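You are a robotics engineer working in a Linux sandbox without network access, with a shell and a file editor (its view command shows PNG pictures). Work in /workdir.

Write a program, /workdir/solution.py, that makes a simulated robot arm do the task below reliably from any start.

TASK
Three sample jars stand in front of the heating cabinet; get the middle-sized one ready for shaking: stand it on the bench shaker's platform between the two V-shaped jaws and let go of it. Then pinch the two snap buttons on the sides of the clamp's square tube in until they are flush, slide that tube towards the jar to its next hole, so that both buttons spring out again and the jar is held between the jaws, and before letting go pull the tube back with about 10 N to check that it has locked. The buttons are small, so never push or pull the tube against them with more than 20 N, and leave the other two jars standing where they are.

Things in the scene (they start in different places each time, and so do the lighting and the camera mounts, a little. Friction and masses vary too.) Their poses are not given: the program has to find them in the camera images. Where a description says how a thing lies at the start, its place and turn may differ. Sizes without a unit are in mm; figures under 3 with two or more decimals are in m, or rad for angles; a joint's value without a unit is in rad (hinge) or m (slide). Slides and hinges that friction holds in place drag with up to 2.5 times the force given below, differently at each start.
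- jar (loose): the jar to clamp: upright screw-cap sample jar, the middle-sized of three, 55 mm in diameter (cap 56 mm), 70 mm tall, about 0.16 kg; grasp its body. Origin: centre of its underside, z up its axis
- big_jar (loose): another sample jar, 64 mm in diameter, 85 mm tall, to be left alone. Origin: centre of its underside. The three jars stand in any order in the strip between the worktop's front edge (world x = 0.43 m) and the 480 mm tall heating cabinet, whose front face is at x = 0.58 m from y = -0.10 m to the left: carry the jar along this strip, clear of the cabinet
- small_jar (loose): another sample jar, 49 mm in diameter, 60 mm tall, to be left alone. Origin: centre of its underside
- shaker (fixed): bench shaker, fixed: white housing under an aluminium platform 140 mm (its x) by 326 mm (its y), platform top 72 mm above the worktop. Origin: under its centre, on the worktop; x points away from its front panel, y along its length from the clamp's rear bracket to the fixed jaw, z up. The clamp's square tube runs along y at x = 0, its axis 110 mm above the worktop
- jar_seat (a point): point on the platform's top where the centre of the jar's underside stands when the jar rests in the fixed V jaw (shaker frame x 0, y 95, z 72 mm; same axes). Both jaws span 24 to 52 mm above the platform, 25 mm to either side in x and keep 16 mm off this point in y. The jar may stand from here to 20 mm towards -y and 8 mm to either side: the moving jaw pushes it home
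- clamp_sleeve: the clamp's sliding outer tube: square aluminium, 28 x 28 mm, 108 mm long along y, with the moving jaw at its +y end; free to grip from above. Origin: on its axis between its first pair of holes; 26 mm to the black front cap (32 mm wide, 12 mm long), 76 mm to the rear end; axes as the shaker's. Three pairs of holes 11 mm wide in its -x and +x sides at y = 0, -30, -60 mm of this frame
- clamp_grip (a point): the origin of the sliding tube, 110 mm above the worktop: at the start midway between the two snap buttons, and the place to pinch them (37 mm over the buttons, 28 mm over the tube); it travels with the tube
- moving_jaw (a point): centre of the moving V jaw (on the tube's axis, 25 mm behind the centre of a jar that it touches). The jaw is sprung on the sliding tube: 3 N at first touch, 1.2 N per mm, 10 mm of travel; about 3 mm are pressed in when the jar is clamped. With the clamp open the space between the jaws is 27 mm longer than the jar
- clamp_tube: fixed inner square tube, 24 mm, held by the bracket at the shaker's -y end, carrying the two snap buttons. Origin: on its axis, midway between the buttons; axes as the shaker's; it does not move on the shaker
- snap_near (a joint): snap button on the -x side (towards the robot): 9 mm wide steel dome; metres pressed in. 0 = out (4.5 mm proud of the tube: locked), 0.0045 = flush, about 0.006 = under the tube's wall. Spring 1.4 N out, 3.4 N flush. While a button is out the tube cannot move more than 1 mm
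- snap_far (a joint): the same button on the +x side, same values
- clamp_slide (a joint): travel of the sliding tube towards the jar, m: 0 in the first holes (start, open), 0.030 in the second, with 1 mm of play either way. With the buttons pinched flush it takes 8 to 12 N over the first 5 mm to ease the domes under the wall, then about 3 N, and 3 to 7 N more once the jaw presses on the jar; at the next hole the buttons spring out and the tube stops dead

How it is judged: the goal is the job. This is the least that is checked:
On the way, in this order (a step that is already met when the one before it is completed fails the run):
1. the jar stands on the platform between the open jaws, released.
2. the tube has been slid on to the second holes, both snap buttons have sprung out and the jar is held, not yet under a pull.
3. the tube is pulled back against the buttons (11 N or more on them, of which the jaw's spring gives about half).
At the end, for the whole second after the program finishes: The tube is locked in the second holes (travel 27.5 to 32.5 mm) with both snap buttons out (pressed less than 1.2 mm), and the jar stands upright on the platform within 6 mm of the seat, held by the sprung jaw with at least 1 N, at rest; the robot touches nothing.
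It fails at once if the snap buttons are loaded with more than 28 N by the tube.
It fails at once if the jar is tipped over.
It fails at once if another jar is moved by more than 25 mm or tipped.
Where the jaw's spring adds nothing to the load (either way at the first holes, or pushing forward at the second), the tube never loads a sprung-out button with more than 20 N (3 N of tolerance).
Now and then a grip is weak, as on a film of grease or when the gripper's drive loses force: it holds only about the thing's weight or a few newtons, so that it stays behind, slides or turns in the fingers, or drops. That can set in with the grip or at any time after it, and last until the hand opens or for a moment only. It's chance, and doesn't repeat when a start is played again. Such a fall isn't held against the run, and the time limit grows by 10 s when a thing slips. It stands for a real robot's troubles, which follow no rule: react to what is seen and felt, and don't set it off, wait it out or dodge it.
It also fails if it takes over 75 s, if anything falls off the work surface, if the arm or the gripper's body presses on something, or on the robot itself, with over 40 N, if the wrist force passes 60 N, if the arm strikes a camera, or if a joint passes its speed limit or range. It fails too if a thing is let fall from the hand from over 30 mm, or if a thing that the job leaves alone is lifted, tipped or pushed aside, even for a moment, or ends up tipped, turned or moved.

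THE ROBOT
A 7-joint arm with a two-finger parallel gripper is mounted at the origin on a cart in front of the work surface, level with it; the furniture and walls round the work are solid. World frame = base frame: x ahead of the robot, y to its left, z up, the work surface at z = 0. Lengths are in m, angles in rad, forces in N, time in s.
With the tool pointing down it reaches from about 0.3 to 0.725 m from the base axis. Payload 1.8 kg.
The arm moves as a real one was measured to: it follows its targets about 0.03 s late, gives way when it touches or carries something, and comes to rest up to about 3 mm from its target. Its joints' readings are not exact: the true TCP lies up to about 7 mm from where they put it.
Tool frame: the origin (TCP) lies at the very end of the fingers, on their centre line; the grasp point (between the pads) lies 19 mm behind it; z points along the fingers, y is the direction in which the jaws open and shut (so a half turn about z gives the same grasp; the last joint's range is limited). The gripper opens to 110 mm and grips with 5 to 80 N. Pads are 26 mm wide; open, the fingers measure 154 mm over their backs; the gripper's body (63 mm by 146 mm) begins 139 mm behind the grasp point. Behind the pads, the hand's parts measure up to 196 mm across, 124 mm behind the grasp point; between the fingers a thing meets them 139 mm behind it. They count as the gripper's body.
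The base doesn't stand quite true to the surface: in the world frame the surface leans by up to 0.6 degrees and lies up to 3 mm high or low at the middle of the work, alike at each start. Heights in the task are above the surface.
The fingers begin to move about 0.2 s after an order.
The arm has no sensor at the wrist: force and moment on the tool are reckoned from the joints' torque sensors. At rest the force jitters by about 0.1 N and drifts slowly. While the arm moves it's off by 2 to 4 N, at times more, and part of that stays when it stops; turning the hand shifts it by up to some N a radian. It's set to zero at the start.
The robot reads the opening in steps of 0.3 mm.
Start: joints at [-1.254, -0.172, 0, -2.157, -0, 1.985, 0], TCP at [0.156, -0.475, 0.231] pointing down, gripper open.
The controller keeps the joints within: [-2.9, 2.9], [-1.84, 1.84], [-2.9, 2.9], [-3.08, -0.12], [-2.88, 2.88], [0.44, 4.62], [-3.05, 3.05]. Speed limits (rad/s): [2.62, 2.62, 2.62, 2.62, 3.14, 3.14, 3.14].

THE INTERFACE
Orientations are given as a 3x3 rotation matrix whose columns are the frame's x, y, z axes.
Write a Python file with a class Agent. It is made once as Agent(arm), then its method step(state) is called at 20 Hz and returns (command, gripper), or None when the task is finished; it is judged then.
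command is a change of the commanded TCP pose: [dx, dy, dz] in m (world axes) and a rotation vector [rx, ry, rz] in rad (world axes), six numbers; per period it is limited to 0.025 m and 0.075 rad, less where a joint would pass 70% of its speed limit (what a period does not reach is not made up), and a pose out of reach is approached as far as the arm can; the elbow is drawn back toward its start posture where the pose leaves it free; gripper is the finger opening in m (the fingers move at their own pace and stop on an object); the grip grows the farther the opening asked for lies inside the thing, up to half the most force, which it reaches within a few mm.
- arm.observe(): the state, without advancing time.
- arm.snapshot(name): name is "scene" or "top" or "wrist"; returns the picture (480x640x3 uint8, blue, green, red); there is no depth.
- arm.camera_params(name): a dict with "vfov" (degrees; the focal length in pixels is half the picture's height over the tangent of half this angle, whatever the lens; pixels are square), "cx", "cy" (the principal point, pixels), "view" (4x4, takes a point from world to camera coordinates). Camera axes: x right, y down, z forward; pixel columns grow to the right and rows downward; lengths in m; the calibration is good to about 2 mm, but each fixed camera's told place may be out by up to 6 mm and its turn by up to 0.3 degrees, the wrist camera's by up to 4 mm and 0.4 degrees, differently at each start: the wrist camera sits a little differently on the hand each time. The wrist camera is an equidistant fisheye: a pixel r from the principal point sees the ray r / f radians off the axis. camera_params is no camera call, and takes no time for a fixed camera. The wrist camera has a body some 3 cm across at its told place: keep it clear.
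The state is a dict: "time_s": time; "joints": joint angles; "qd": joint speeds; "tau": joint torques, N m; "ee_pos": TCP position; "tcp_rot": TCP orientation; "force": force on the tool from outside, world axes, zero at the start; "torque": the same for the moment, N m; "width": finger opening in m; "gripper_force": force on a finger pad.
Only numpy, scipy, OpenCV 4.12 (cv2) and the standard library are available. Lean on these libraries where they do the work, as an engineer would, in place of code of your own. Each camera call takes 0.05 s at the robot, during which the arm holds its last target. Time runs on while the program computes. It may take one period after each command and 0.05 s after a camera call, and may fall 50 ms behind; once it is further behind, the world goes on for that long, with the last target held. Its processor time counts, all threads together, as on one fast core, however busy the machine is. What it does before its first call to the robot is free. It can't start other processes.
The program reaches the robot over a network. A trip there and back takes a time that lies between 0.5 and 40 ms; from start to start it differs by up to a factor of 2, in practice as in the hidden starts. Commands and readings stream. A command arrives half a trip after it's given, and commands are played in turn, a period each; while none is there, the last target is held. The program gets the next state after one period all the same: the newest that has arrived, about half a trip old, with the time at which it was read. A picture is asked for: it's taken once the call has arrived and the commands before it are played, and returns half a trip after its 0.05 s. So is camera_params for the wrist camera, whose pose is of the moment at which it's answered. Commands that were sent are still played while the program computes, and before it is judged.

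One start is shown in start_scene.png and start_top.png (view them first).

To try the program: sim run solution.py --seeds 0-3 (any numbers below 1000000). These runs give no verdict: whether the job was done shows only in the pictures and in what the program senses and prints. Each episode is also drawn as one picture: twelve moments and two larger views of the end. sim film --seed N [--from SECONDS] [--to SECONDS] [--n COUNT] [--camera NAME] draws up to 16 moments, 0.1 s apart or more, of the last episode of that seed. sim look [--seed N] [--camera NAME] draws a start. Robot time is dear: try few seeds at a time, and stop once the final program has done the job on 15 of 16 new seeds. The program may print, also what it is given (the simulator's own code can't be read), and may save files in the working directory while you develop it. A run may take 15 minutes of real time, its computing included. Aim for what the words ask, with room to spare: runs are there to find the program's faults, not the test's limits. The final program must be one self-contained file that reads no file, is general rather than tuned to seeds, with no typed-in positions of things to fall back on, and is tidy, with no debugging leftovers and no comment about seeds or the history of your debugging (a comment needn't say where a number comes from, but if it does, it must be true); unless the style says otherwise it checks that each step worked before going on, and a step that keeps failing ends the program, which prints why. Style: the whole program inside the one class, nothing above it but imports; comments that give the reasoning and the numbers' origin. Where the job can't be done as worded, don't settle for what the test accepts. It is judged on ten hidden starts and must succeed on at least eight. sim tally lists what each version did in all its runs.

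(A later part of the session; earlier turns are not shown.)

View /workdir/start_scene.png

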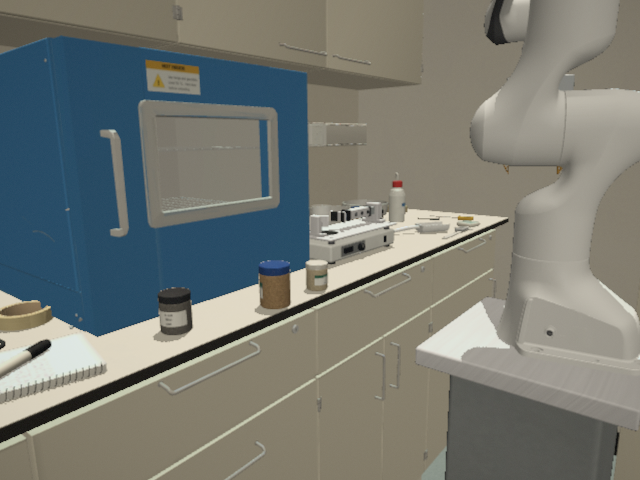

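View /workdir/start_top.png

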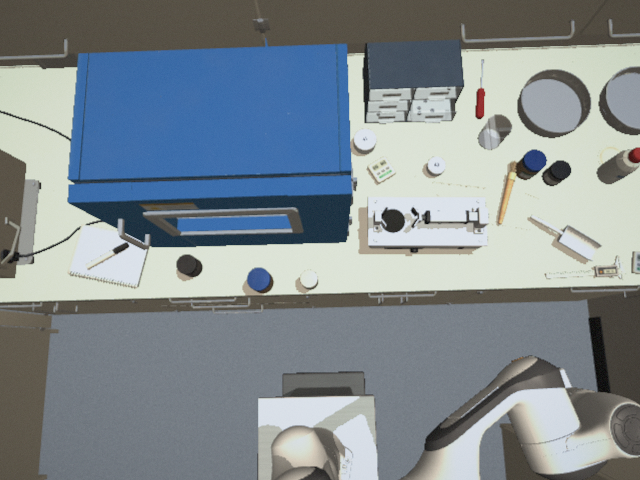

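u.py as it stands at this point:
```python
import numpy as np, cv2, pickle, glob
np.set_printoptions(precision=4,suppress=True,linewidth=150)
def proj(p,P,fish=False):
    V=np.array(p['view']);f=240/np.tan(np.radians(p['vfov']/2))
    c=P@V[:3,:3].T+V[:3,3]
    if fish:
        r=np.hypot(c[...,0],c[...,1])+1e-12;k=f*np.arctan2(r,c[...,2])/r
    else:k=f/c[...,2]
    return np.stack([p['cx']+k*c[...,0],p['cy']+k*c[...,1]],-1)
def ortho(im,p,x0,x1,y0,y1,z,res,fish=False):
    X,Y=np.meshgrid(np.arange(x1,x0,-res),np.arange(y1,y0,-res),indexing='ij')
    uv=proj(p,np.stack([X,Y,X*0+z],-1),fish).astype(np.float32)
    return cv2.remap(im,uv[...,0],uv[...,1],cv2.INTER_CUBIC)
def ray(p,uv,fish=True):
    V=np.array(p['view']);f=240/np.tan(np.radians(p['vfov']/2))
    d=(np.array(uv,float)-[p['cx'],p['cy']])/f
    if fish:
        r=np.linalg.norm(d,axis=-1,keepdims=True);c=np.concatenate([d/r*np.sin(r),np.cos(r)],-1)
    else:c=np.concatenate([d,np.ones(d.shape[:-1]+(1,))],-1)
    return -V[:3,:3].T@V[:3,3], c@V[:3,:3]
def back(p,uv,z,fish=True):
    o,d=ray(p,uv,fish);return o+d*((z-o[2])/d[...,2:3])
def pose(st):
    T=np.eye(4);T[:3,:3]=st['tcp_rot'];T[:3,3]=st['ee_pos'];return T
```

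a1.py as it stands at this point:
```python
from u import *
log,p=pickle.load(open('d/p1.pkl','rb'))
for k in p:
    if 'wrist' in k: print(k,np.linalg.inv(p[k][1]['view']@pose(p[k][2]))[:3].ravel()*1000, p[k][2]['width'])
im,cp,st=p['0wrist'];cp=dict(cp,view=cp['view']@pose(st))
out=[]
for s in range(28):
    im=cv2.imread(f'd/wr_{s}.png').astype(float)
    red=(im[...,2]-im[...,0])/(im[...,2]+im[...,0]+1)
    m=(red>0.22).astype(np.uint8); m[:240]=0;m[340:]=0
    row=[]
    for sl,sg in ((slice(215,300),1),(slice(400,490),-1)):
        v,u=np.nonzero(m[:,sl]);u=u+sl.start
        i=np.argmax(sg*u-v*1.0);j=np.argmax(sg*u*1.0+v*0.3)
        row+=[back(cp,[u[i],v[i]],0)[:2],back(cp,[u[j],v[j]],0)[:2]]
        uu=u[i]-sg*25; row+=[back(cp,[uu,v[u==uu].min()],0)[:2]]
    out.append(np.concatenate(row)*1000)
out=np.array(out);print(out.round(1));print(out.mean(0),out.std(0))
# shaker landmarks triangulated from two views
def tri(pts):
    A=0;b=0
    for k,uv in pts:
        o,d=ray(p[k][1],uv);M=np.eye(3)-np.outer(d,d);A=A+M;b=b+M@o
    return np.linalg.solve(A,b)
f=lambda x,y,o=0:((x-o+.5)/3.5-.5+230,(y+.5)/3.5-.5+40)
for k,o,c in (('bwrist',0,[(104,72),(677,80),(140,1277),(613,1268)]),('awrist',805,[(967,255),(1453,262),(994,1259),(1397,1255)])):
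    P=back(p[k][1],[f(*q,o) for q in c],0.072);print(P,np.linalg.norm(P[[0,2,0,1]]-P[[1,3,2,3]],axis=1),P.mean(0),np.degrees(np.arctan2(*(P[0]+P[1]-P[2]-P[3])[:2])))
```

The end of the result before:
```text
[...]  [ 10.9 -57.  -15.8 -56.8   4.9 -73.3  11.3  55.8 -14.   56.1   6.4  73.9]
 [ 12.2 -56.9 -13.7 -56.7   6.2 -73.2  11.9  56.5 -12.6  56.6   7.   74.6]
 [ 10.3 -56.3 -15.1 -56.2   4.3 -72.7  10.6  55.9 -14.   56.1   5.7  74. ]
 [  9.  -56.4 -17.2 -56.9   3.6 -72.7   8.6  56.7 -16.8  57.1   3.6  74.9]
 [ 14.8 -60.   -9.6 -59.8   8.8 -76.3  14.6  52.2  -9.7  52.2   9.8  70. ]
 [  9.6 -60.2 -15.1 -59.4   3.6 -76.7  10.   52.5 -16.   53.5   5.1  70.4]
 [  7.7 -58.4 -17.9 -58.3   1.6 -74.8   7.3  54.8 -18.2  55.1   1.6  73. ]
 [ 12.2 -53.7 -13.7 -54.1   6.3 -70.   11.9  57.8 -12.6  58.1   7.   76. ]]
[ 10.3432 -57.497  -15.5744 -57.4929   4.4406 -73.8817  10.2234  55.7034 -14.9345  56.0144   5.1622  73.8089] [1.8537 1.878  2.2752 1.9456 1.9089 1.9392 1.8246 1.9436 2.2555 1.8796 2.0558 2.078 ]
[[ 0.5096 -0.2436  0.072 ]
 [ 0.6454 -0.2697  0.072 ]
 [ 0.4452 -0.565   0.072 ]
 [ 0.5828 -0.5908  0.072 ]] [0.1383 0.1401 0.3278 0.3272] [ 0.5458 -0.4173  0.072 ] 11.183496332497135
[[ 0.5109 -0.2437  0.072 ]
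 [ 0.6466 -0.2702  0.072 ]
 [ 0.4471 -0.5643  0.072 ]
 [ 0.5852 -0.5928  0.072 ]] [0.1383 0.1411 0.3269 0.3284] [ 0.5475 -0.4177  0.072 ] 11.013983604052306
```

```bash
cd /workdir; cat > a2.py <<'E'
from u import *
log,p=pickle.load(open('d/p1.pkl','rb'))
def S(x,y,yaw):
    T=np.eye(4);c,s=np.cos(yaw),np.sin(yaw);T[:2,:2]=[[c,-s],[s,c]];T[:2,3]=x,y;return T
f=lambda x,y,o=0:((x-o+.5)/3.5-.5+230,(y+.5)/3.5-.5+40)
T=S(0.5458,-0.4173,np.radians(-11.15))
cp=dict(p['bwrist'][1]);cp['view']=cp['view']@T
for n,z,c in (('mat',.072,[(252,340),(536,345),(392,480),(392,201)]),('cap',.126,[(330,783),(477,783),(330,708),(472,708)]),('collar',.125,[(330,1182),(460,1182),(330,1205),(460,1205)]),('button',.11,[(316,884),(481,884)]),('jaw',.124,[(298,541),(283,565),(376,597),(368,622),(503,543),(523,567),(428,597),(443,622)]),('screw',.078,[(295,147),(498,149),(273,1237),(492,1233)]),('fixjaw',.124,[(283,213),(368,157),(447,160),(532,213)])):
    print(n,(back(cp,[f(*q) for q in c],z)[:,:2]*1000).round(1).tolist())
ims=[]
for k in ('awrist','bwrist','cwrist','0top'):
    cp=dict(p[k][1]);cp['view']=cp['view']@T
    ims.append(ortho(p[k][0],cp,-0.08,0.08,-0.18,0.18,0.125,0.00025,k!='0top'))
m=np.vstack(ims)
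cv2.imwrite('m.png',cv2.resize((255*(m/255.)**0.6).astype(np.uint8),None,fx=.7,fy=.7))
E
python3 a2.py
```

View /workdir/m.png

```text
mat [[-33.4, 96.5], [33.8, 96.1], [-0.3, 63.2], [-0.5, 130.1]]
cap [[-15.4, 4.4], [14.8, 4.3], [-15.4, 20.1], [13.3, 20.1]]
collar [[-15.0, -93.0], [15.3, -93.5], [-15.0, -99.6], [15.6, -100.2]]
button [[-18.3, -23.7], [18.6, -23.9]]
jaw [[-21.8, 53.6], [-24.8, 48.8], [-6.3, 42.4], [-7.8, 37.3], [19.1, 53.4], [23.2, 48.6], [4.2, 42.4], [7.3, 37.4]]
screw [[-23.2, 142.0], [23.9, 142.3], [-30.4, -143.7], [31.4, -143.2]]
fixjaw [[-24.7, 118.9], [-8.1, 130.4], [7.4, 130.1], [24.3, 119.8]]
```

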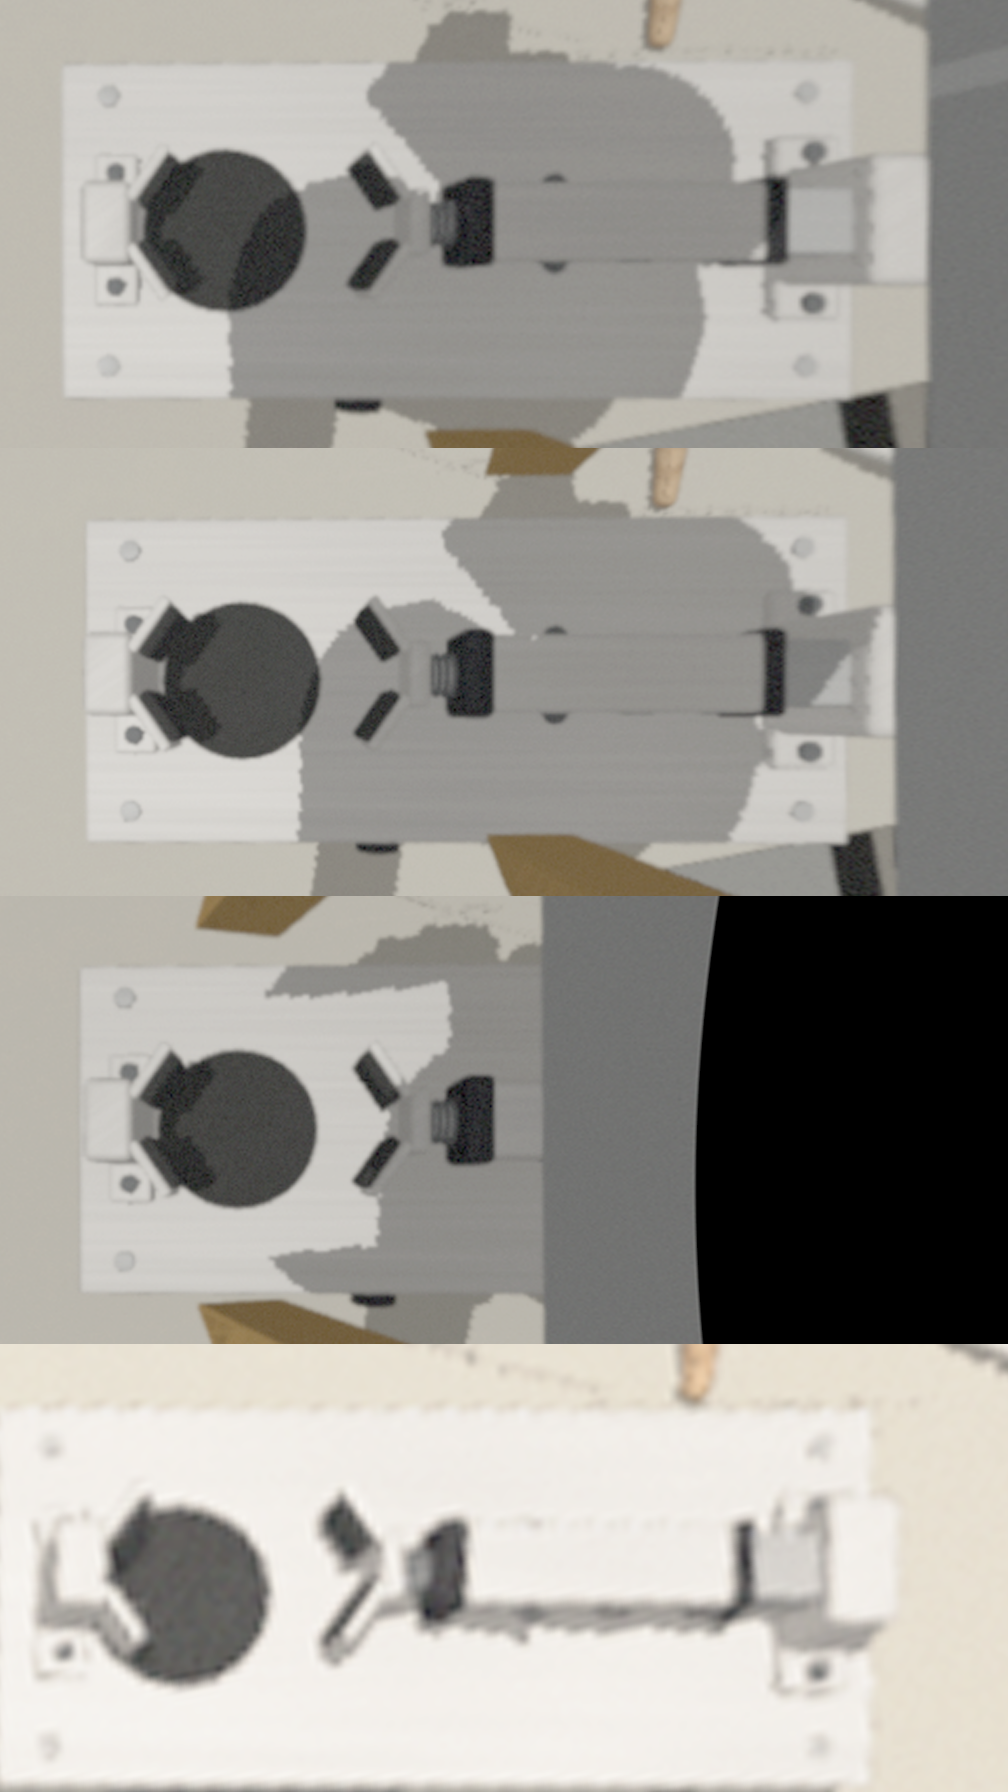

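```bash
cd /workdir; python3 -c "import matplotlib; print(matplotlib.__version__)"; cat > a3.py <<'E'
from u import *
from scipy.optimize import least_squares
from scipy.spatial.transform import Rotation as Ro
log,p=pickle.load(open('d/p1.pkl','rb'))
for st,c in log[60:115]: print(round(st['time_s'],3),st['ee_pos']*1000,st['force'].round(1),st['width'],st['gripper_force'])
def fk(q,L=0):
    a=[0,0,0,.0825,-.0825,0,.088];d=[.333,0,.316,0,.384,0,.107+L];al=np.array([0,-1,1,1,-1,1,1])*np.pi/2
    T=np.eye(4)
    for i in range(7):
        c,s,ca,sa=np.cos(q[i]),np.sin(q[i]),np.cos(al[i]),np.sin(al[i])
        T=T@np.array([[c,-s,0,a[i]],[s*ca,c*ca,-sa,-d[i]*sa],[s*sa,c*sa,ca,d[i]*ca],[0,0,0,1]])
    return T
st=log[0][0];D=np.linalg.inv(fk(st['joints']))@pose(st);print(D)
q0=log[0][0]['joints']
def ik(P,yaw,tilt):
    R=Ro.from_euler('ZYX',[yaw,-tilt,180],degrees=True).as_matrix()
    def r(q):
        T=fk(q)@D;return np.r_[(T[:3,3]-P)*100,Ro.from_matrix(T[:3,:3]@R.T).as_rotvec()*100,q[2]*.1]
    o=least_squares(r,[-.6,.4,0,-1.5,0,1.9,-2]);return o.x,o.cost
for P,yaw,t in (([.6,-.33,.17],100,20),([.6,-.33,.17],80,20),([.62,-.44,.09],100,0),([.62,-.42,.18],100,0),([.6,-.33,.17],100,28)): print(P,ik(np.array(P),yaw,t))
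E
python3 a3.py; for s in $(seq 28 75); do f=$(sim look --seed $s --camera top | cut -d' ' -f2); cp $f d/top_$s.png; done; for i in 0 1 2 3; do cp pics/look_$((i+1)).png d/top_$i.png; done
```

```text
3.158 [ 545.6183 -371.4373  219.9098] [ -7.9 -13.2  -1.1] 0.109935 0.0
3.208 [ 547.8057 -370.8502  219.9102] [ -8.  -13.   -0.9] 0.109935 0.0
3.258 [ 549.4516 -370.5013  219.9123] [ -7.7 -12.4  -0.2] 0.109935 0.0
3.308 [ 550.541  -370.4308  219.9308] [ -8.2 -12.8  -1.2] 0.109935 0.0
3.358 [ 551.1121 -370.557   219.9525] [ -8.7 -13.1  -0.6] 0.109935 0.0
3.408 [ 551.2129 -370.841   219.9925] [ -8.8 -12.7  -0.7] 0.109935 0.0
3.458 [ 550.9785 -371.2415  219.9889] [ -8.7 -12.    0.1] 0.109935 0.0
3.508 [ 550.7505 -371.6406  219.9359] [ -8.4 -11.6  -0.2] 0.109935 0.0
3.558 [ 550.6642 -371.7555  219.8422] [ -8.5 -11.6  -0.2] 0.109935 0.0
3.608 [ 550.6959 -371.699   219.7545] [ -8.5 -11.8  -0.7] 0.109935 0.0
3.658 [ 550.7695 -371.6391  219.7075] [ -8.1 -12.1  -0.8] 0.109935 0.0
3.875 [ 550.9383 -371.6112  219.7315] [ -8.  -12.1  -0.9] 0.109935 0.0
3.925 [ 550.5833 -372.0387  219.4235] [ -7.9 -10.9   0.6] 0.109935 0.0
3.975 [ 549.7082 -373.327   217.6862] [ -6.6 -10.3   2.1] 0.109935 0.0
4.025 [ 549.0062 -376.5135  213.1879] [-6.2 -8.9  3.4] 0.109935 0.0
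4.075 [ 548.7631 -382.0042  205.2016] [ -6.7 -10.4   3.4] 0.109935 0.0
4.125 [ 548.6987 -389.0601  194.0449] [ -6.2 -12.    2.4] 0.109935 0.0
4.175 [ 548.6485 -396.4778  181.2723] [ -6.6 -12.1   0.4] 0.109935 0.0
4.225 [ 548.6535 -403.3464  169.1289] [ -5.7 -13.2  -0.8] 0.109935 0.0
4.275 [ 548.8799 -408.9867  159.803 ] [ -7.  -12.5  -2.5] 0.109935 0.0
4.325 [ 549.3284 -412.762   154.5502] [ -8.2 -13.1  -3.2] 0.109935 0.0
4.375 [ 549.949  -414.1198  153.5693] [ -7.7 -13.1  -2.9] 0.109935 0.0
4.425 [ 551.0639 -413.8915  155.7919] [ -6.7 -12.5  -2.1] 0.109935 0.0
4.475 [ 551.9343 -412.7802  159.1605] [ -6.3 -12.9  -0.8] 0.109935 0.0
4.525 [ 551.9458 -411.3632  161.7229] [ -6.6 -13.2   0.3] 0.109935 0.0
4.575 [ 551.5926 -410.5297  162.6274] [ -6.4 -12.6  -0.9] 0.109935 0.0
4.625 [ 551.1296 -410.5511  162.0768] [ -6.6 -13.1  -0.7] 0.109935 0.0
4.775 [ 549.7435 -411.4249  159.7992] [ -6.1 -13.5  -0.4] 0.109935 0.0
4.825 [ 550.6623 -409.9244  159.8368] [ -6.4 -14.1  -0.5] 0.109935 0.0
4.875 [ 552.0132 -404.318   159.8299] [ -6.5 -14.5  -1.2] 0.109935 0.0
4.925 [ 552.9721 -393.5556  160.1968] [ -6.3 -13.7  -2.1] 0.109935 0.0
4.975 [ 553.8809 -379.4543  161.6003] [ -6.7 -13.9  -2.6] 0.109935 0.0
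5.025 [ 555.0297 -364.7327  164.0947] [ -6.6 -13.8  -0.8] 0.109935 0.0
5.075 [ 556.2415 -351.0871  166.9414] [ -7.  -14.5  -1. ] 0.109935 0.0
5.125 [ 557.2489 -339.2872  169.181 ] [ -6.5 -13.8  -1.9] 0.109935 0.0
5.175 [ 558.0092 -329.972   170.2081] [ -7.8 -13.5  -1.6] 0.109935 0.0
5.225 [ 558.64   -323.9199  169.9774] [ -6.4 -12.9  -2.3] 0.109935 0.0
5.275 [ 559.1972 -321.6704  168.9842] [ -7.  -13.7  -3.2] 0.109935 0.0
5.325 [ 559.6201 -321.2979  168.4062] [ -6.6 -12.9  -4.3] 0.109935 0.0
5.375 [ 560.3831 -320.9588  168.807 ] [ -7.1 -12.3  -2.6] 0.109935 0.0
5.425 [ 561.2313 -320.8417  169.5454] [ -7.  -13.2  -2.6] 0.109935 0.0
5.475 [ 561.6852 -320.8869  170.0638] [ -7.  -12.7  -2.7] 0.109935 0.0
5.525 [ 561.6744 -321.0152  170.1547] [ -7.  -13.1  -3.2] 0.109935 0.0
5.742 [ 561.3689 -321.4543  170.0463] [ -6.8 -12.4  -3.2] 0.109935 0.0
5.792 [ 561.2665 -321.3995  169.9945] [ -6.2 -12.6  -3.2] 0.109935 0.0
5.842 [ 560.7268 -320.9912  169.8393] [ -5.3 -12.5  -3. ] 0.109935 0.0
5.892 [ 560.1976 -320.0124  169.7552] [ -5.  -13.6  -3.2] 0.109935 0.0
5.942 [ 559.5434 -318.3408  169.8313] [ -4.9 -14.3  -3.7] 0.109935 0.0
5.992 [ 558.3626 -315.8381  170.1246] [ -5.3 -12.7  -3.1] 0.109935 0.0
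6.042 [ 556.575  -312.481   170.6017] [ -5.9 -14.   -2.8] 0.109935 0.0
6.092 [ 554.392  -308.423   171.1188] [ -5.4 -13.2  -4.3] 0.109935 0.0
6.142 [ 552.0152 -303.8573  171.5573] [ -5.3 -12.8  -1.8] 0.109935 0.0
6.192 [ 549.4574 -298.9464  171.8101] [ -5.8 -14.   -2.6] 0.109935 0.0
6.242 [ 546.6705 -293.6839  171.8342] [ -6.9 -12.   -3.4] 0.109935 0.0
6.292 [ 543.632  -288.0449  171.7257] [ -6.3 -11.8  -2.2] 0.109935 0.0
[[ 1.      0.     -0.     -0.    ]
 [-0.      1.     -0.     -0.    ]
 [ 0.      0.      1.      0.2413]
 [ 0.      0.      0.      1.    ]]
[0.6, -0.33, 0.17] (array([-0.6279,  0.8271,  0.    , -0.8719,  0.2419,  1.4467, -2.3737]), np.float64(3.4211463311670793e-28))
[0.6, -0.33, 0.17] (array([-0.6536,  0.6329, -0.    , -1.2164,  0.3102,  1.6777, -2.11  ]), np.float64(7.440959325135866e-21))
[0.62, -0.44, 0.09] (array([-0.6172,  0.7966, -0.    , -1.1306,  0.    ,  1.9272, -2.3625]), np.float64(3.459039560853988e-28))
[0.62, -0.42, 0.18] (array([-0.5954,  0.7082,  0.    , -1.0515,  0.    ,  1.7596, -2.3407]), np.float64(2.227340225938479e-28))
[0.6, -0.33, 0.17] (array([-0.7875,  1.0979,  0.4017, -0.467 ,  0.009 ,  1.2021, -2.2794]), np.float64(1.188969975006945))
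Traceback (most recent call last):
  File "<string>", line 1, in <module>
    import matplotlib; print(matplotlib.__version__)
    ^^^^^^^^^^^^^^^^^
ModuleNotFoundError: No module named 'matplotlib'
```

```bash
cd /workdir; cat > solution.py <<'E'
import cv2
import numpy as np
from scipy.optimize import least_squares
from scipy.spatial.transform import Rotation


class Agent:
    """Stands the middle-sized jar in the shaker's clamp, locks the clamp and tests the lock.

    The job is one generator that yields a command per period. Things are found by laying
    their outlines over the pictures: roughly with the top camera, then exactly with the wrist
    camera. A thing's pose is (x, y, z, yaw); the hand's is (x, y, z, yaw, tilt) of the TCP.
    Lengths are in m. Numbers marked "task" are from the task's text.
    """

    PERIOD = 0.05
    GRASP_DEPTH = 0.019     # task: the grasp point lies this far behind the TCP
    PAD_HALF = 0.013        # task: pads are 26 mm wide
    OPEN = 0.110

    # Radius and height of the jars' caps (task; a cap is 1 mm wider than its jar).
    JARS = {"middle": (0.028, 0.070), "big": (0.0325, 0.085), "small": (0.025, 0.060)}
    JAR_WIDTH = 0.055

    # Shaker frame. Task: platform, seat, tube's axis and width, travel to the second holes.
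    PLATFORM_Z = 0.072
    SEAT_Y = 0.095
    TUBE_Z = 0.110
    TUBE_WIDTH = 0.028
    TRAVEL = 0.030
    BUTTONS_Y = -0.025      # measured in wrist pictures
    PLACE_Y = 0.083         # the jaws leave the jar 27 mm; this is near the middle of that

    # The hand leans back by this while it handles the jar. That keeps the wrist camera and
    # the gripper's body off the cabinet, which is as little as 65 mm behind a jar's centre.
    TILT = np.radians(15)
    GRASP_Z = 0.036         # pads on the jar's body, fingertips 14 mm over the worktop
    JAR_OPENING = 0.071     # 8 mm to spare on either side of the jar
    CARRY_Z = 0.150         # jar's underside: clears the big jar (85) and the jaws (124 mm)
    TRIES = 4

    class Failed(Exception):
        """A step keeps failing; the text says why."""

    def __init__(self, arm):
        self.arm = arm
        self.opening = self.OPEN
        self.mount_error = np.zeros(3)
        self.job = self.run()

    def step(self, state):
        self.state = state
        try:
            return next(self.job), self.opening
        except StopIteration:
            return None
        except self.Failed as why:
            print("Stopped:", why)
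            return None

    # ---------------------------------------------------------------- geometry

    @staticmethod
    def place(points, poses):
        """Points of a thing's frame in the world, for one pose or for an array of poses."""
        poses = np.asarray(poses, float)[..., None, :]
        x, y, z = np.moveaxis(np.asarray(points, float), -1, 0)
        c, s = np.cos(poses[..., 3]), np.sin(poses[..., 3])
        turned = np.broadcast_arrays(c * x - s * y, s * x + c * y, z)
        return np.stack(turned, -1) + poses[..., :3]

    def on_shaker(self, x, y, z):
        return self.place([[x, y, z]], self.shaker)[0]

    def in_shaker(self, point):
        return Rotation.from_euler("z", -self.shaker[3]).apply(point[:3] - self.shaker[:3])

    @staticmethod
    def hand_rotation(yaw, tilt):
        """Fingers down, the camera's side facing yaw, the hand leaning away from that side."""
        return Rotation.from_euler("ZYX", [yaw, -tilt, np.pi])

    def hand_at(self, grasp_point, yaw, tilt):
        """The hand's pose that puts the point between the pads on grasp_point."""
        tcp = grasp_point + self.hand_rotation(yaw, tilt).apply([0, 0, self.GRASP_DEPTH])
        return np.r_[tcp, yaw, tilt]

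    def grasp_point(self):
        return self.state["ee_pos"] - self.GRASP_DEPTH * self.state["tcp_rot"][:, 2]

    # ---------------------------------------------------------------- outlines
    # An outline is an array of edge points, each with the normal that points from the dark
    # side to the light one: shape (n, 2, 3).

    @staticmethod
    def arc(radius, z, y=0.0, start=0.0, span=2 * np.pi, n=40):
        angle = start + span * (np.arange(n) + 0.5) / n
        normal = np.c_[np.cos(angle), np.sin(angle), np.zeros(n)]
        return np.stack([radius * normal + [0, y, z], normal], 1)

    @staticmethod
    def edge_pair(a, b, z, n):
        """The edge from a to b, dark on its left, and its mirror image in x; given in mm."""
        along = np.subtract(b, a) / np.linalg.norm(np.subtract(b, a))
        points = np.c_[np.linspace(a, b, n), np.full(n, z)] / 1000
        edge = np.stack([points, np.tile([along[1], -along[0], 0], (n, 1))], 1)
        return np.concatenate([edge, edge * [-1, 1, 1]])

    def mat_outline(self):
        """The round black mat at the seat (measured), less the part under the fixed jaw."""
        return self.arc(0.0333, self.PLATFORM_Z, self.SEAT_Y, np.radians(170), np.radians(200), 30)

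    def sleeve_outline(self):
        """Black front cap and rear collar of the tube at the first holes (measured)."""
        return np.concatenate([
            self.edge_pair((2, 3.0), (12, 3.0), 126, 4),
            self.edge_pair((15.5, 5), (15.5, 12), 126, 4),
            self.edge_pair((12, -94.8), (2, -94.8), 125, 4),
            self.edge_pair((2, -101.2), (12, -101.2), 125, 4),
            self.edge_pair((15.2, -100), (15.2, -96), 125, 3)])

    # ---------------------------------------------------------------- vision

    def look(self, name):
        """A picture with its camera's parameters."""
        view = dict(self.arm.camera_params(name), fisheye=name == "wrist")
        view["view"] = np.array(view["view"])
        if name == "wrist":
            view["view"][:3, 3] += self.mount_error
        view["picture"] = cv2.GaussianBlur(self.arm.snapshot(name).astype(np.float32), (0, 0), 0.7)
        return view

    @staticmethod
    def shade(view, colour="black"):
        """The picture as one channel in which the colour is low. On a log scale an edge is
        as strong in a shadow as in the light; the offset keeps the noise in black down."""
        blue, green, red = cv2.split(np.log(view["picture"] + 20))
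        return {"black": np.maximum(blue, np.maximum(green, red)), "white": -blue,
                "blue": red - blue, "orange": blue - red}[colour]

    @staticmethod
    def project(view, points):
        x, y, z = np.moveaxis(points @ view["view"][:3, :3].T + view["view"][:3, 3], -1, 0)
        focal = 240 / np.tan(np.radians(view["vfov"]) / 2)
        off_axis = np.hypot(x, y) + 1e-9
        scale = focal * np.arctan2(off_axis, z) / off_axis if view["fisheye"] else focal / z
        return np.stack([view["cx"] + scale * x, view["cy"] + scale * y], -1)

    @staticmethod
    def sample(channel, pixels):
        return cv2.remap(channel, pixels.astype(np.float32), None, cv2.INTER_LINEAR,
                         borderMode=cv2.BORDER_REPLICATE)

    @staticmethod
    def grid(centre, reach, step):
        """Poses on a grid round centre; reach and step are given for x, y, z and yaw."""
        axes = [c + s * np.arange(-round(r / s), round(r / s) + 1) if r else [c]
                for c, r, s in zip(centre, reach, step)]
        return np.stack(np.meshgrid(*axes), -1).reshape(-1, 4)

    def search(self, view, outline, poses, gap, colour="black", full=0.8):
        """The pose with the most contrast across the outline, and a score from 0 to 1.
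        Contrast counts only up to `full`, so a whole outline beats a strong part of one."""
        channel = self.shade(view, colour)
        dark, light = (self.sample(channel, self.project(view, self.place(
            outline[:, 0] + side * gap * outline[:, 1], poses))) for side in (-1, 1))
        scores = np.clip((light - dark) / full, -0.5, 1).mean(1)
        return poses[scores.argmax()], scores.max()

    def refine(self, view, outline, pose, spread, colour="black", step=0.3):
        """Fits the outline to the edges near it. spread says how far each of the pose's numbers
        may be out. Returns the pose and the share of the outline that lies on an edge at least
        `step` high."""
        channel, guess = self.shade(view, colour), np.array(pose, float)
        pose, spread = guess, np.array(spread, float)

        def pixels(at, ahead=0.0):
            return self.project(view, self.place(outline[:, 0] + ahead * outline[:, 1], at))

        for reach in (4.0, 2.5, 2.0):   # pixels
            start = pixels(pose)
            normal = pixels(pose, 0.001) - start
            normal /= np.linalg.norm(normal, axis=1, keepdims=True)
            offsets = np.arange(-reach, reach + 0.01, 0.25)
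            scan = start[:, None] + offsets[:, None] * normal[:, None]
            rise = (self.sample(channel, scan + 1.5 * normal[:, None])
                    - self.sample(channel, scan - 1.5 * normal[:, None]))
            edge = start + offsets[rise.argmax(1), None] * normal
            seen = rise.max(1) > step

            def misfit(change):
                off = ((pixels(guess + change * spread) - edge) * normal).sum(1)
                return np.r_[off[seen] / 0.5, change]

            change = least_squares(misfit, (pose - guess) / spread, loss="soft_l1").x
            pose = guess + change * spread
        off = np.abs(((pixels(pose) - edge) * normal).sum(1))
        return pose, np.mean(seen & (off < 1.2))

    def calibrate_wrist_camera(self):
        """The camera may sit 4 mm and 0.4 degrees off its told pose (task). The orange
        fingertips are at a known place in its picture; where they appear gives the error."""
        view = self.look("wrist")
        tool = np.eye(4)
        tool[:3, :3], tool[:3, 3] = self.state["tcp_rot"], self.state["ee_pos"]
        # A frame at the TCP whose x is the direction of opening and whose y is the tool's x.
        view["view"] = view["view"] @ tool @ np.array(
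            [[0, 1, 0, 0], [1, 0, 0, 0], [0, 0, -1, 0], [0, 0, 0, 1]])
        half = self.state["width"] * 500
        # Each tip's inner edge, and the first of the finger's flank as the camera sees it.
        tips = np.concatenate([self.edge_pair((half, 9), (half, -9), 0, 10),
                               self.edge_pair((half + 14, 9.0), (half + 3, 12.4), 0, 10)])
        poses = self.grid([0, 0, 0, 0], [0.009, 0.009, 0, 0], [0.001] * 4)
        pose, _ = self.search(view, tips, poses, 0.0015, "orange", 0.4)
        pose, share = self.refine(view, tips, pose, [0.005, 0.005, 0.002, 1e-6], "orange", 0.1)
        if share < 0.6:
            raise self.Failed("the fingertips are not to be seen in the wrist picture")
        self.mount_error = view["view"][:3, :3] @ pose[:3]

    def survey_shaker(self, view):
        """The shaker to about a centimetre: first its mat, then the way the tube points."""
        mat = self.mat_outline()
        centred = mat - [[0, self.SEAT_Y, 0], [0, 0, 0]]
        # Anywhere within the arm's reach to the right of the cabinet.
        seat, _ = self.search(view, centred, self.grid(
            [0.58, -0.30, 0, 0], [0.12, 0.17, 0, 0], [0.003] * 4), 0.005)
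        outline = np.concatenate([centred, self.sleeve_outline() - [[0, self.SEAT_Y, 0], [0, 0, 0]]])
        seat, score = self.search(view, outline, self.grid(
            seat, [0.006, 0.006, 0, 0.6], [0.002, 0.002, 1, 0.01]), 0.003, full=0.5)
        if score < 0.4:
            raise self.Failed("the shaker is not to be seen from above")
        return np.r_[self.place([[0, -self.SEAT_Y, 0]], seat)[0], seat[3]], score

    def survey_jars(self, view):
        """The jars in the strip before the cabinet, by their caps' sizes and colours. The white
        cap is barely lighter than the worktop, so a small step counts in full for it."""
        poses = self.grid([0.50, 0.17, 0, 0], [0.054, 0.30, 0, 0], [0.003] * 4)
        jars = {}
        for name, colour, full in (("middle", "black", 0.8), ("big", "blue", 0.5),
                                   ("small", "white", 0.06)):
            radius, height = self.JARS[name]
            jars[name], score = self.search(view, self.arc(radius, height), poses, 0.004, colour, full)
            jars[name + "s"] = score
            poses = poses[np.linalg.norm(poses - jars[name], axis=1) > 2 * radius]
        return jars

    def run(self):
        yield
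E
cat > t1.py <<'E'
from u import *
import time
from solution import Agent
log,p=pickle.load(open('d/p1.pkl','rb'))
class Arm:
    def camera_params(s,n): return s.cp
    def snapshot(s,n): return s.im
arm=Arm();A=Agent(arm)
A.state=p['0wrist'][2];arm.cp=p['0wrist'][1];o=[]
for s in range(28):
    arm.im=cv2.imread(f'd/wr_{s}.png');A.mount_error=np.zeros(3);A.calibrate_wrist_camera();o.append(A.mount_error*1000)
o=np.array(o);print(o.T.round(1),o.mean(0),o.std(0))
ref=cv2.cvtColor(p['0top'][0],cv2.COLOR_BGR2YCrCb)[...,2].astype(np.float32);tiles=[]
for s in range(76):
    im=cv2.imread(f'd/top_{s}.png');g=cv2.cvtColor(im,cv2.COLOR_BGR2YCrCb)[...,2].astype(np.float32)
    sh,_=cv2.phaseCorrelate(cv2.GaussianBlur(ref[100:300,40:420],(0,0),2),cv2.GaussianBlur(g[100:300,40:420],(0,0),2),cv2.createHanningWindow((380,200),cv2.CV_32F))
    arm.im=im;arm.cp=dict(p['0top'][1]);arm.cp['cx']+=sh[0];arm.cp['cy']+=sh[1]
    t=time.time();v=A.look('top');S,sc=A.survey_shaker(v);J=A.survey_jars(v)
    print(s,A.place([[0,.095,0]],S)[0,:2].round(3),round(np.degrees(S[3])),round(sc,2),[(J[k][:2].round(3).tolist(),round(float(J[k+'s']),2)) for k in A.JARS],[int(1000*np.linalg.norm(J[k]-J['middle'])) for k in ('big','small')],round(time.time()-t,2))
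    im=im.copy()
    for P in [A.place(np.concatenate([A.mat_outline(),A.sleeve_outline()])[:,0],S)]+[A.place(A.arc(*A.JARS[k],n=12)[:,0],J[k]) for k in A.JARS]:
        for q in A.project(v,P): im[int(round(q[1])),int(round(q[0]))]=(0,0,255)
    tiles.append(im[190:300,150:540])
cv2.imwrite('m.png',np.vstack([np.hstack(tiles[i:i+4]) for i in range(0,76,4)]))
E
python3 t1.py
```

View /workdir/m.png

```text
[[ 0.1 -3.5  0.  -0.9 -0.7  0.1  0.3 -1.6 -1.9  1.  -3.5  0.7 -1.3  1.5 -0.1 -4.6 -1.3 -1.2 -0.2 -2.9 -0.6 -0.2 -0.1 -0.3 -4.2 -3.7 -1.9  1.9]
 [ 3.9  3.1  4.4  1.9 -0.  -1.7  2.5  2.3  2.9  1.4  3.1  4.4  1.   1.7  3.2  2.   4.3 -0.   4.6  2.2  1.6  0.3  2.3  3.7 -2.   2.9  5.1  0.7]
 [-2.4 -2.1 -1.3 -3.7  0.5 -1.4 -5.1 -3.4 -2.8 -3.3  0.6  0.3 -4.9 -3.6 -1.9 -4.6 -3.5 -5.2 -4.3 -1.6 -2.9 -3.8 -0.8 -4.4 -2.3 -0.9 -2.3 -1.4]] [-1.0346  2.2064 -2.5946] [1.6793 1.7817 1.637 ]
0 [ 0.566 -0.313] -11 0.99 [([0.497, 0.167], 0.85), ([0.5, -0.025], 0.97), ([0.485, 0.296], 0.74)] [192, 129] 0.43
1 [ 0.563 -0.24 ] 11 0.99 [([0.503, 0.059], 0.9), ([0.512, 0.317], 1.0), ([0.521, 0.161], 0.69)] [258, 103] 0.31
2 [ 0.623 -0.237] -8 0.99 [([0.5, 0.095], 0.89), ([0.479, 0.278], 0.97), ([0.53, 0.002], 0.67)] [184, 97] 0.36
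3 [ 0.568 -0.209] 3 0.99 [([0.506, 0.263], 0.81), ([0.497, 0.122], 0.98), ([0.518, 0.026], 0.54)] [141, 237] 0.39
4 [ 0.577 -0.314] -8 1.0 [([0.467, -0.04], 0.97), ([0.488, 0.254], 0.99), ([0.485, 0.101], 0.61)] [294, 142] 0.37
5 [ 0.582 -0.263] -5 0.92 [([0.464, 0.134], 0.97), ([0.467, -0.016], 0.92), ([0.551, 0.47], 0.62)] [150, 347] 0.39
6 [ 0.544 -0.281] -4 0.88 [([0.512, 0.059], 0.82), ([0.497, 0.269], 0.87), ([0.509, -0.055], 0.68)] [210, 114] 0.36
7 [ 0.645 -0.225] -6 0.95 [([0.524, 0.227], 0.82), ([0.491, 0.113], 1.0), ([0.5, 0.008], 0.79)] [118, 220] 0.36
8 [ 0.566 -0.252] 8 1.0 [([0.467, 0.119], 0.92), ([0.467, 0.248], 0.96), ([0.452, 0.176], 0.64)] [129, 58] 0.3
9 [ 0.536 -0.324] 6 0.99 [([0.5, -0.004], 0.93), ([0.476, 0.122], 0.92), ([0.482, 0.251], 0.63)] [128, 255] 0.33
10 [ 0.572 -0.273] -7 0.96 [([0.503, 0.14], 0.84), ([0.506, 0.338], 0.85), ([0.491, 0.02], 0.58)] [198, 120] 0.32
11 [ 0.574 -0.245] -12 0.99 [([0.5, 0.212], 0.81), ([0.494, 0.044], 0.99), ([0.491, 0.134], 0.8)] [168, 78] 0.33
12 [ 0.616 -0.228] -10 0.98 [([0.503, 0.047], 0.99), ([0.485, 0.287], 0.97), ([0.467, 0.167], 0.54)] [240, 125] 0.38
13 [ 0.56  -0.186] -5 0.95 [([0.512, 0.026], 0.87), ([0.512, 0.149], 0.9), ([0.482, 0.281], 0.65)] [123, 256] 0.38
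14 [ 0.52  -0.307] 9 0.99 [([0.5, 0.188], 0.87), ([0.485, 0.29], 1.0), ([0.497, 0.017], 0.64)] [103, 171] 0.37
15 [ 0.511 -0.245] -9 0.92 [([0.497, -0.049], 0.36), ([0.515, 0.113], 0.36), ([0.527, 0.371], 0.72)] [162, 421] 0.36
16 [ 0.607 -0.216] -4 0.97 [([0.509, 0.005], 0.97), ([0.479, 0.287], 0.93), ([0.461, 0.128], 0.59)] [283, 132] 0.34
17 [ 0.572 -0.306] -2 0.93 [([0.479, 0.284], 0.68), ([0.488, -0.013], 0.9), ([0.509, 0.119], 0.82)] [297, 167] 0.36
18 [ 0.622 -0.255] -9 0.96 [([0.5, 0.266], 0.85), ([0.5, -0.025], 0.99), ([0.554, 0.458], 0.67)] [291, 199] 0.47
19 [ 0.601 -0.234] -9 0.93 [([0.491, -0.01], 0.94), ([0.506, 0.257], 0.84), ([0.548, 0.458], 0.67)] [267, 471] 0.25
20 [ 0.575 -0.195] 2 0.71 [([0.512, 0.179], 0.72), ([0.485, 0.308], 1.0), ([0.506, -0.01], 0.64)] [131, 189] 0.33
21 [ 0.575 -0.232] -11 0.91 [([0.494, 0.245], 0.61), ([0.494, 0.101], 0.8), ([0.479, -0.001], 0.67)] [144, 246] 0.24
22 [ 0.529 -0.225] 2 0.98 [([0.461, 0.131], 0.91), ([0.5, 0.029], 0.94), ([0.449, 0.071], 0.74)] [109, 61] 0.28
23 [ 0.561 -0.269] -11 0.95 [([0.527, 0.245], 0.81), ([0.524, 0.032], 0.91), ([0.503, 0.164], 0.99)] [213, 84] 0.39
24 [ 0.563 -0.277] 0 0.99 [([0.518, 0.014], 0.9), ([0.515, 0.158], 0.96), ([0.467, -0.013], 0.66)] [144, 57] 0.31
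25 [ 0.535 -0.289] -5 0.86 [([0.5, 0.143], 0.74), ([0.494, 0.287], 0.9), ([0.482, -0.007], 0.92)] [144, 151] 0.26
26 [ 0.571 -0.262] 5 0.96 [([0.485, 0.242], 0.72), ([0.488, -0.016], 0.95), ([0.494, 0.143], 0.55)] [258, 99] 0.32
27 [ 0.577 -0.221] -6 0.92 [([0.518, -0.049], 0.92), ([0.524, 0.257], 0.98), ([0.482, 0.206], 0.7)] [306, 257] 0.27
28 [ 0.608 -0.264] -10 0.96 [([0.506, 0.245], 0.75), ([0.494, 0.146], 0.98), ([0.464, -0.019], 0.82)] [99, 267] 0.3
29 [ 0.541 -0.176] -5 1.0 [([0.482, 0.32], 0.79), ([0.455, -0.001], 0.97), ([0.509, -0.13], 0.64)] [322, 450] 0.27
30 [ 0.595 -0.215] 1 0.89 [([0.521, -0.028], 0.83), ([0.497, 0.125], 0.92), ([0.503, 0.284], 0.74)] [154, 312] 0.29
31 [ 0.61  -0.233] -1 0.91 [([0.5, 0.221], 0.81), ([0.509, 0.122], 0.97), ([0.503, -0.019], 0.86)] [99, 240] 0.32
32 [ 0.57  -0.237] -5 0.99 [([0.491, 0.077], 0.98), ([0.512, 0.269], 0.96), ([0.551, 0.083], 0.53)] [193, 60] 0.26
33 [ 0.575 -0.199] -5 0.98 [([0.485, 0.302], 0.82), ([0.452, 0.137], 0.99), ([0.473, 0.008], 0.61)] [168, 294] 0.23
34 [ 0.533 -0.225] 5 0.94 [([0.494, 0.134], 0.69), ([0.488, -0.004], 0.86), ([0.485, 0.254], 0.77)] [138, 120] 0.25
35 [ 0.563 -0.268] 10 0.95 [([0.464, -0.016], 0.73), ([0.509, 0.149], 0.83), ([0.515, 0.248], 0.7)] [171, 268] 0.26
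36 [ 0.541 -0.199] -5 0.96 [([0.524, 0.263], 0.71), ([0.509, 0.038], 0.87), ([0.452, 0.08], 0.73)] [225, 196] 0.26
37 [ 0.538 -0.191] 4 1.0 [([0.467, 0.128], 0.94), ([0.47, 0.002], 0.92), ([0.452, 0.209], 0.6)] [126, 82] 0.29
38 [ 0.524 -0.25 ] 3 0.97 [([0.485, -0.004], 0.8), ([0.488, 0.269], 0.95), ([0.548, 0.47], 0.63)] [273, 478] 0.23
39 [ 0.586 -0.276] -3 1.0 [([0.527, 0.176], 0.89), ([0.479, 0.266], 0.92), ([0.494, 0.035], 0.59)] [102, 144] 0.26
40 [ 0.553 -0.262] -19 0.93 [([0.512, 0.122], 0.74), ([0.497, 0.02], 0.94), ([0.464, 0.089], 0.58)] [103, 58] 0.23
41 [ 0.531 -0.184] 8 0.82 [([0.5, 0.254], 0.83), ([0.497, -0.025], 0.81), ([0.482, 0.179], 0.59)] [279, 77] 0.32
42 [ 0.535 -0.222] 1 0.93 [([0.494, 0.056], 0.73), ([0.47, 0.161], 0.88), ([0.452, 0.098], 0.79)] [107, 59] 0.28
43 [ 0.569 -0.24 ] 9 1.0 [([0.491, -0.064], 0.97), ([0.476, 0.131], 0.97), ([0.458, -0.016], 0.5)] [195, 58] 0.33
44 [ 0.568 -0.271] 11 0.99 [([0.524, 0.26], 0.78), ([0.488, 0.14], 0.97), ([0.494, 0.002], 0.66)] [125, 259] 0.33
45 [ 0.583 -0.294] 7 1.0 [([0.527, 0.014], 0.93), ([0.506, 0.263], 0.99), ([0.479, 0.044], 0.7)] [249, 56] 0.34
46 [ 0.612 -0.256] 3 0.99 [([0.515, -0.037], 0.93), ([0.524, 0.137], 0.97), ([0.497, 0.236], 0.75)] [174, 273] 0.33
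47 [ 0.633 -0.227] -7 0.98 [([0.506, -0.022], 0.94), ([0.503, 0.23], 0.97), ([0.533, 0.464], 0.74)] [252, 486] 0.31
48 [ 0.535 -0.297] 6 0.98 [([0.491, 0.038], 0.93), ([0.482, 0.167], 0.93), ([0.536, 0.47], 0.66)] [129, 434] 0.2
49 [ 0.548 -0.289] 1 0.98 [([0.488, 0.167], 0.72), ([0.512, -0.046], 0.92), ([0.497, 0.302], 0.65)] [214, 135] 0.24
50 [ 0.535 -0.212] 9 0.99 [([0.506, 0.224], 0.83), ([0.476, 0.14], 0.96), ([0.479, -0.019], 0.65)] [89, 244] 0.21
51 [ 0.577 -0.312] -8 0.98 [([0.518, 0.206], 0.81), ([0.491, 0.113], 0.97), ([0.512, -0.031], 0.78)] [96, 237] 0.24
52 [ 0.553 -0.227] -11 0.99 [([0.479, -0.025], 0.99), ([0.461, 0.26], 0.96), ([0.47, 0.146], 0.97)] [285, 171] 0.34
53 [ 0.563 -0.238] 10 0.99 [([0.476, -0.001], 0.91), ([0.512, 0.137], 0.97), ([0.464, 0.092], 0.55)] [142, 93] 0.36
54 [ 0.559 -0.281] 1 0.74 [([0.467, -0.004], 0.72), ([0.47, 0.26], 0.77), ([0.515, 0.161], 0.57)] [264, 171] 0.22
Traceback (most recent call last):
  File "/workdir/t1.py", line 18, in <module>
    t=time.time();v=A.look('top');S,sc=A.survey_shaker(v);J=A.survey_jars(v)
                                       ~~~~~~~~~~~~~~~^^^
  File "/workdir/solution.py", line 231, in survey_shaker
    raise self.Failed("the shaker is not to be seen from above")
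solution.Agent.Failed: the shaker is not to be seen from above
```

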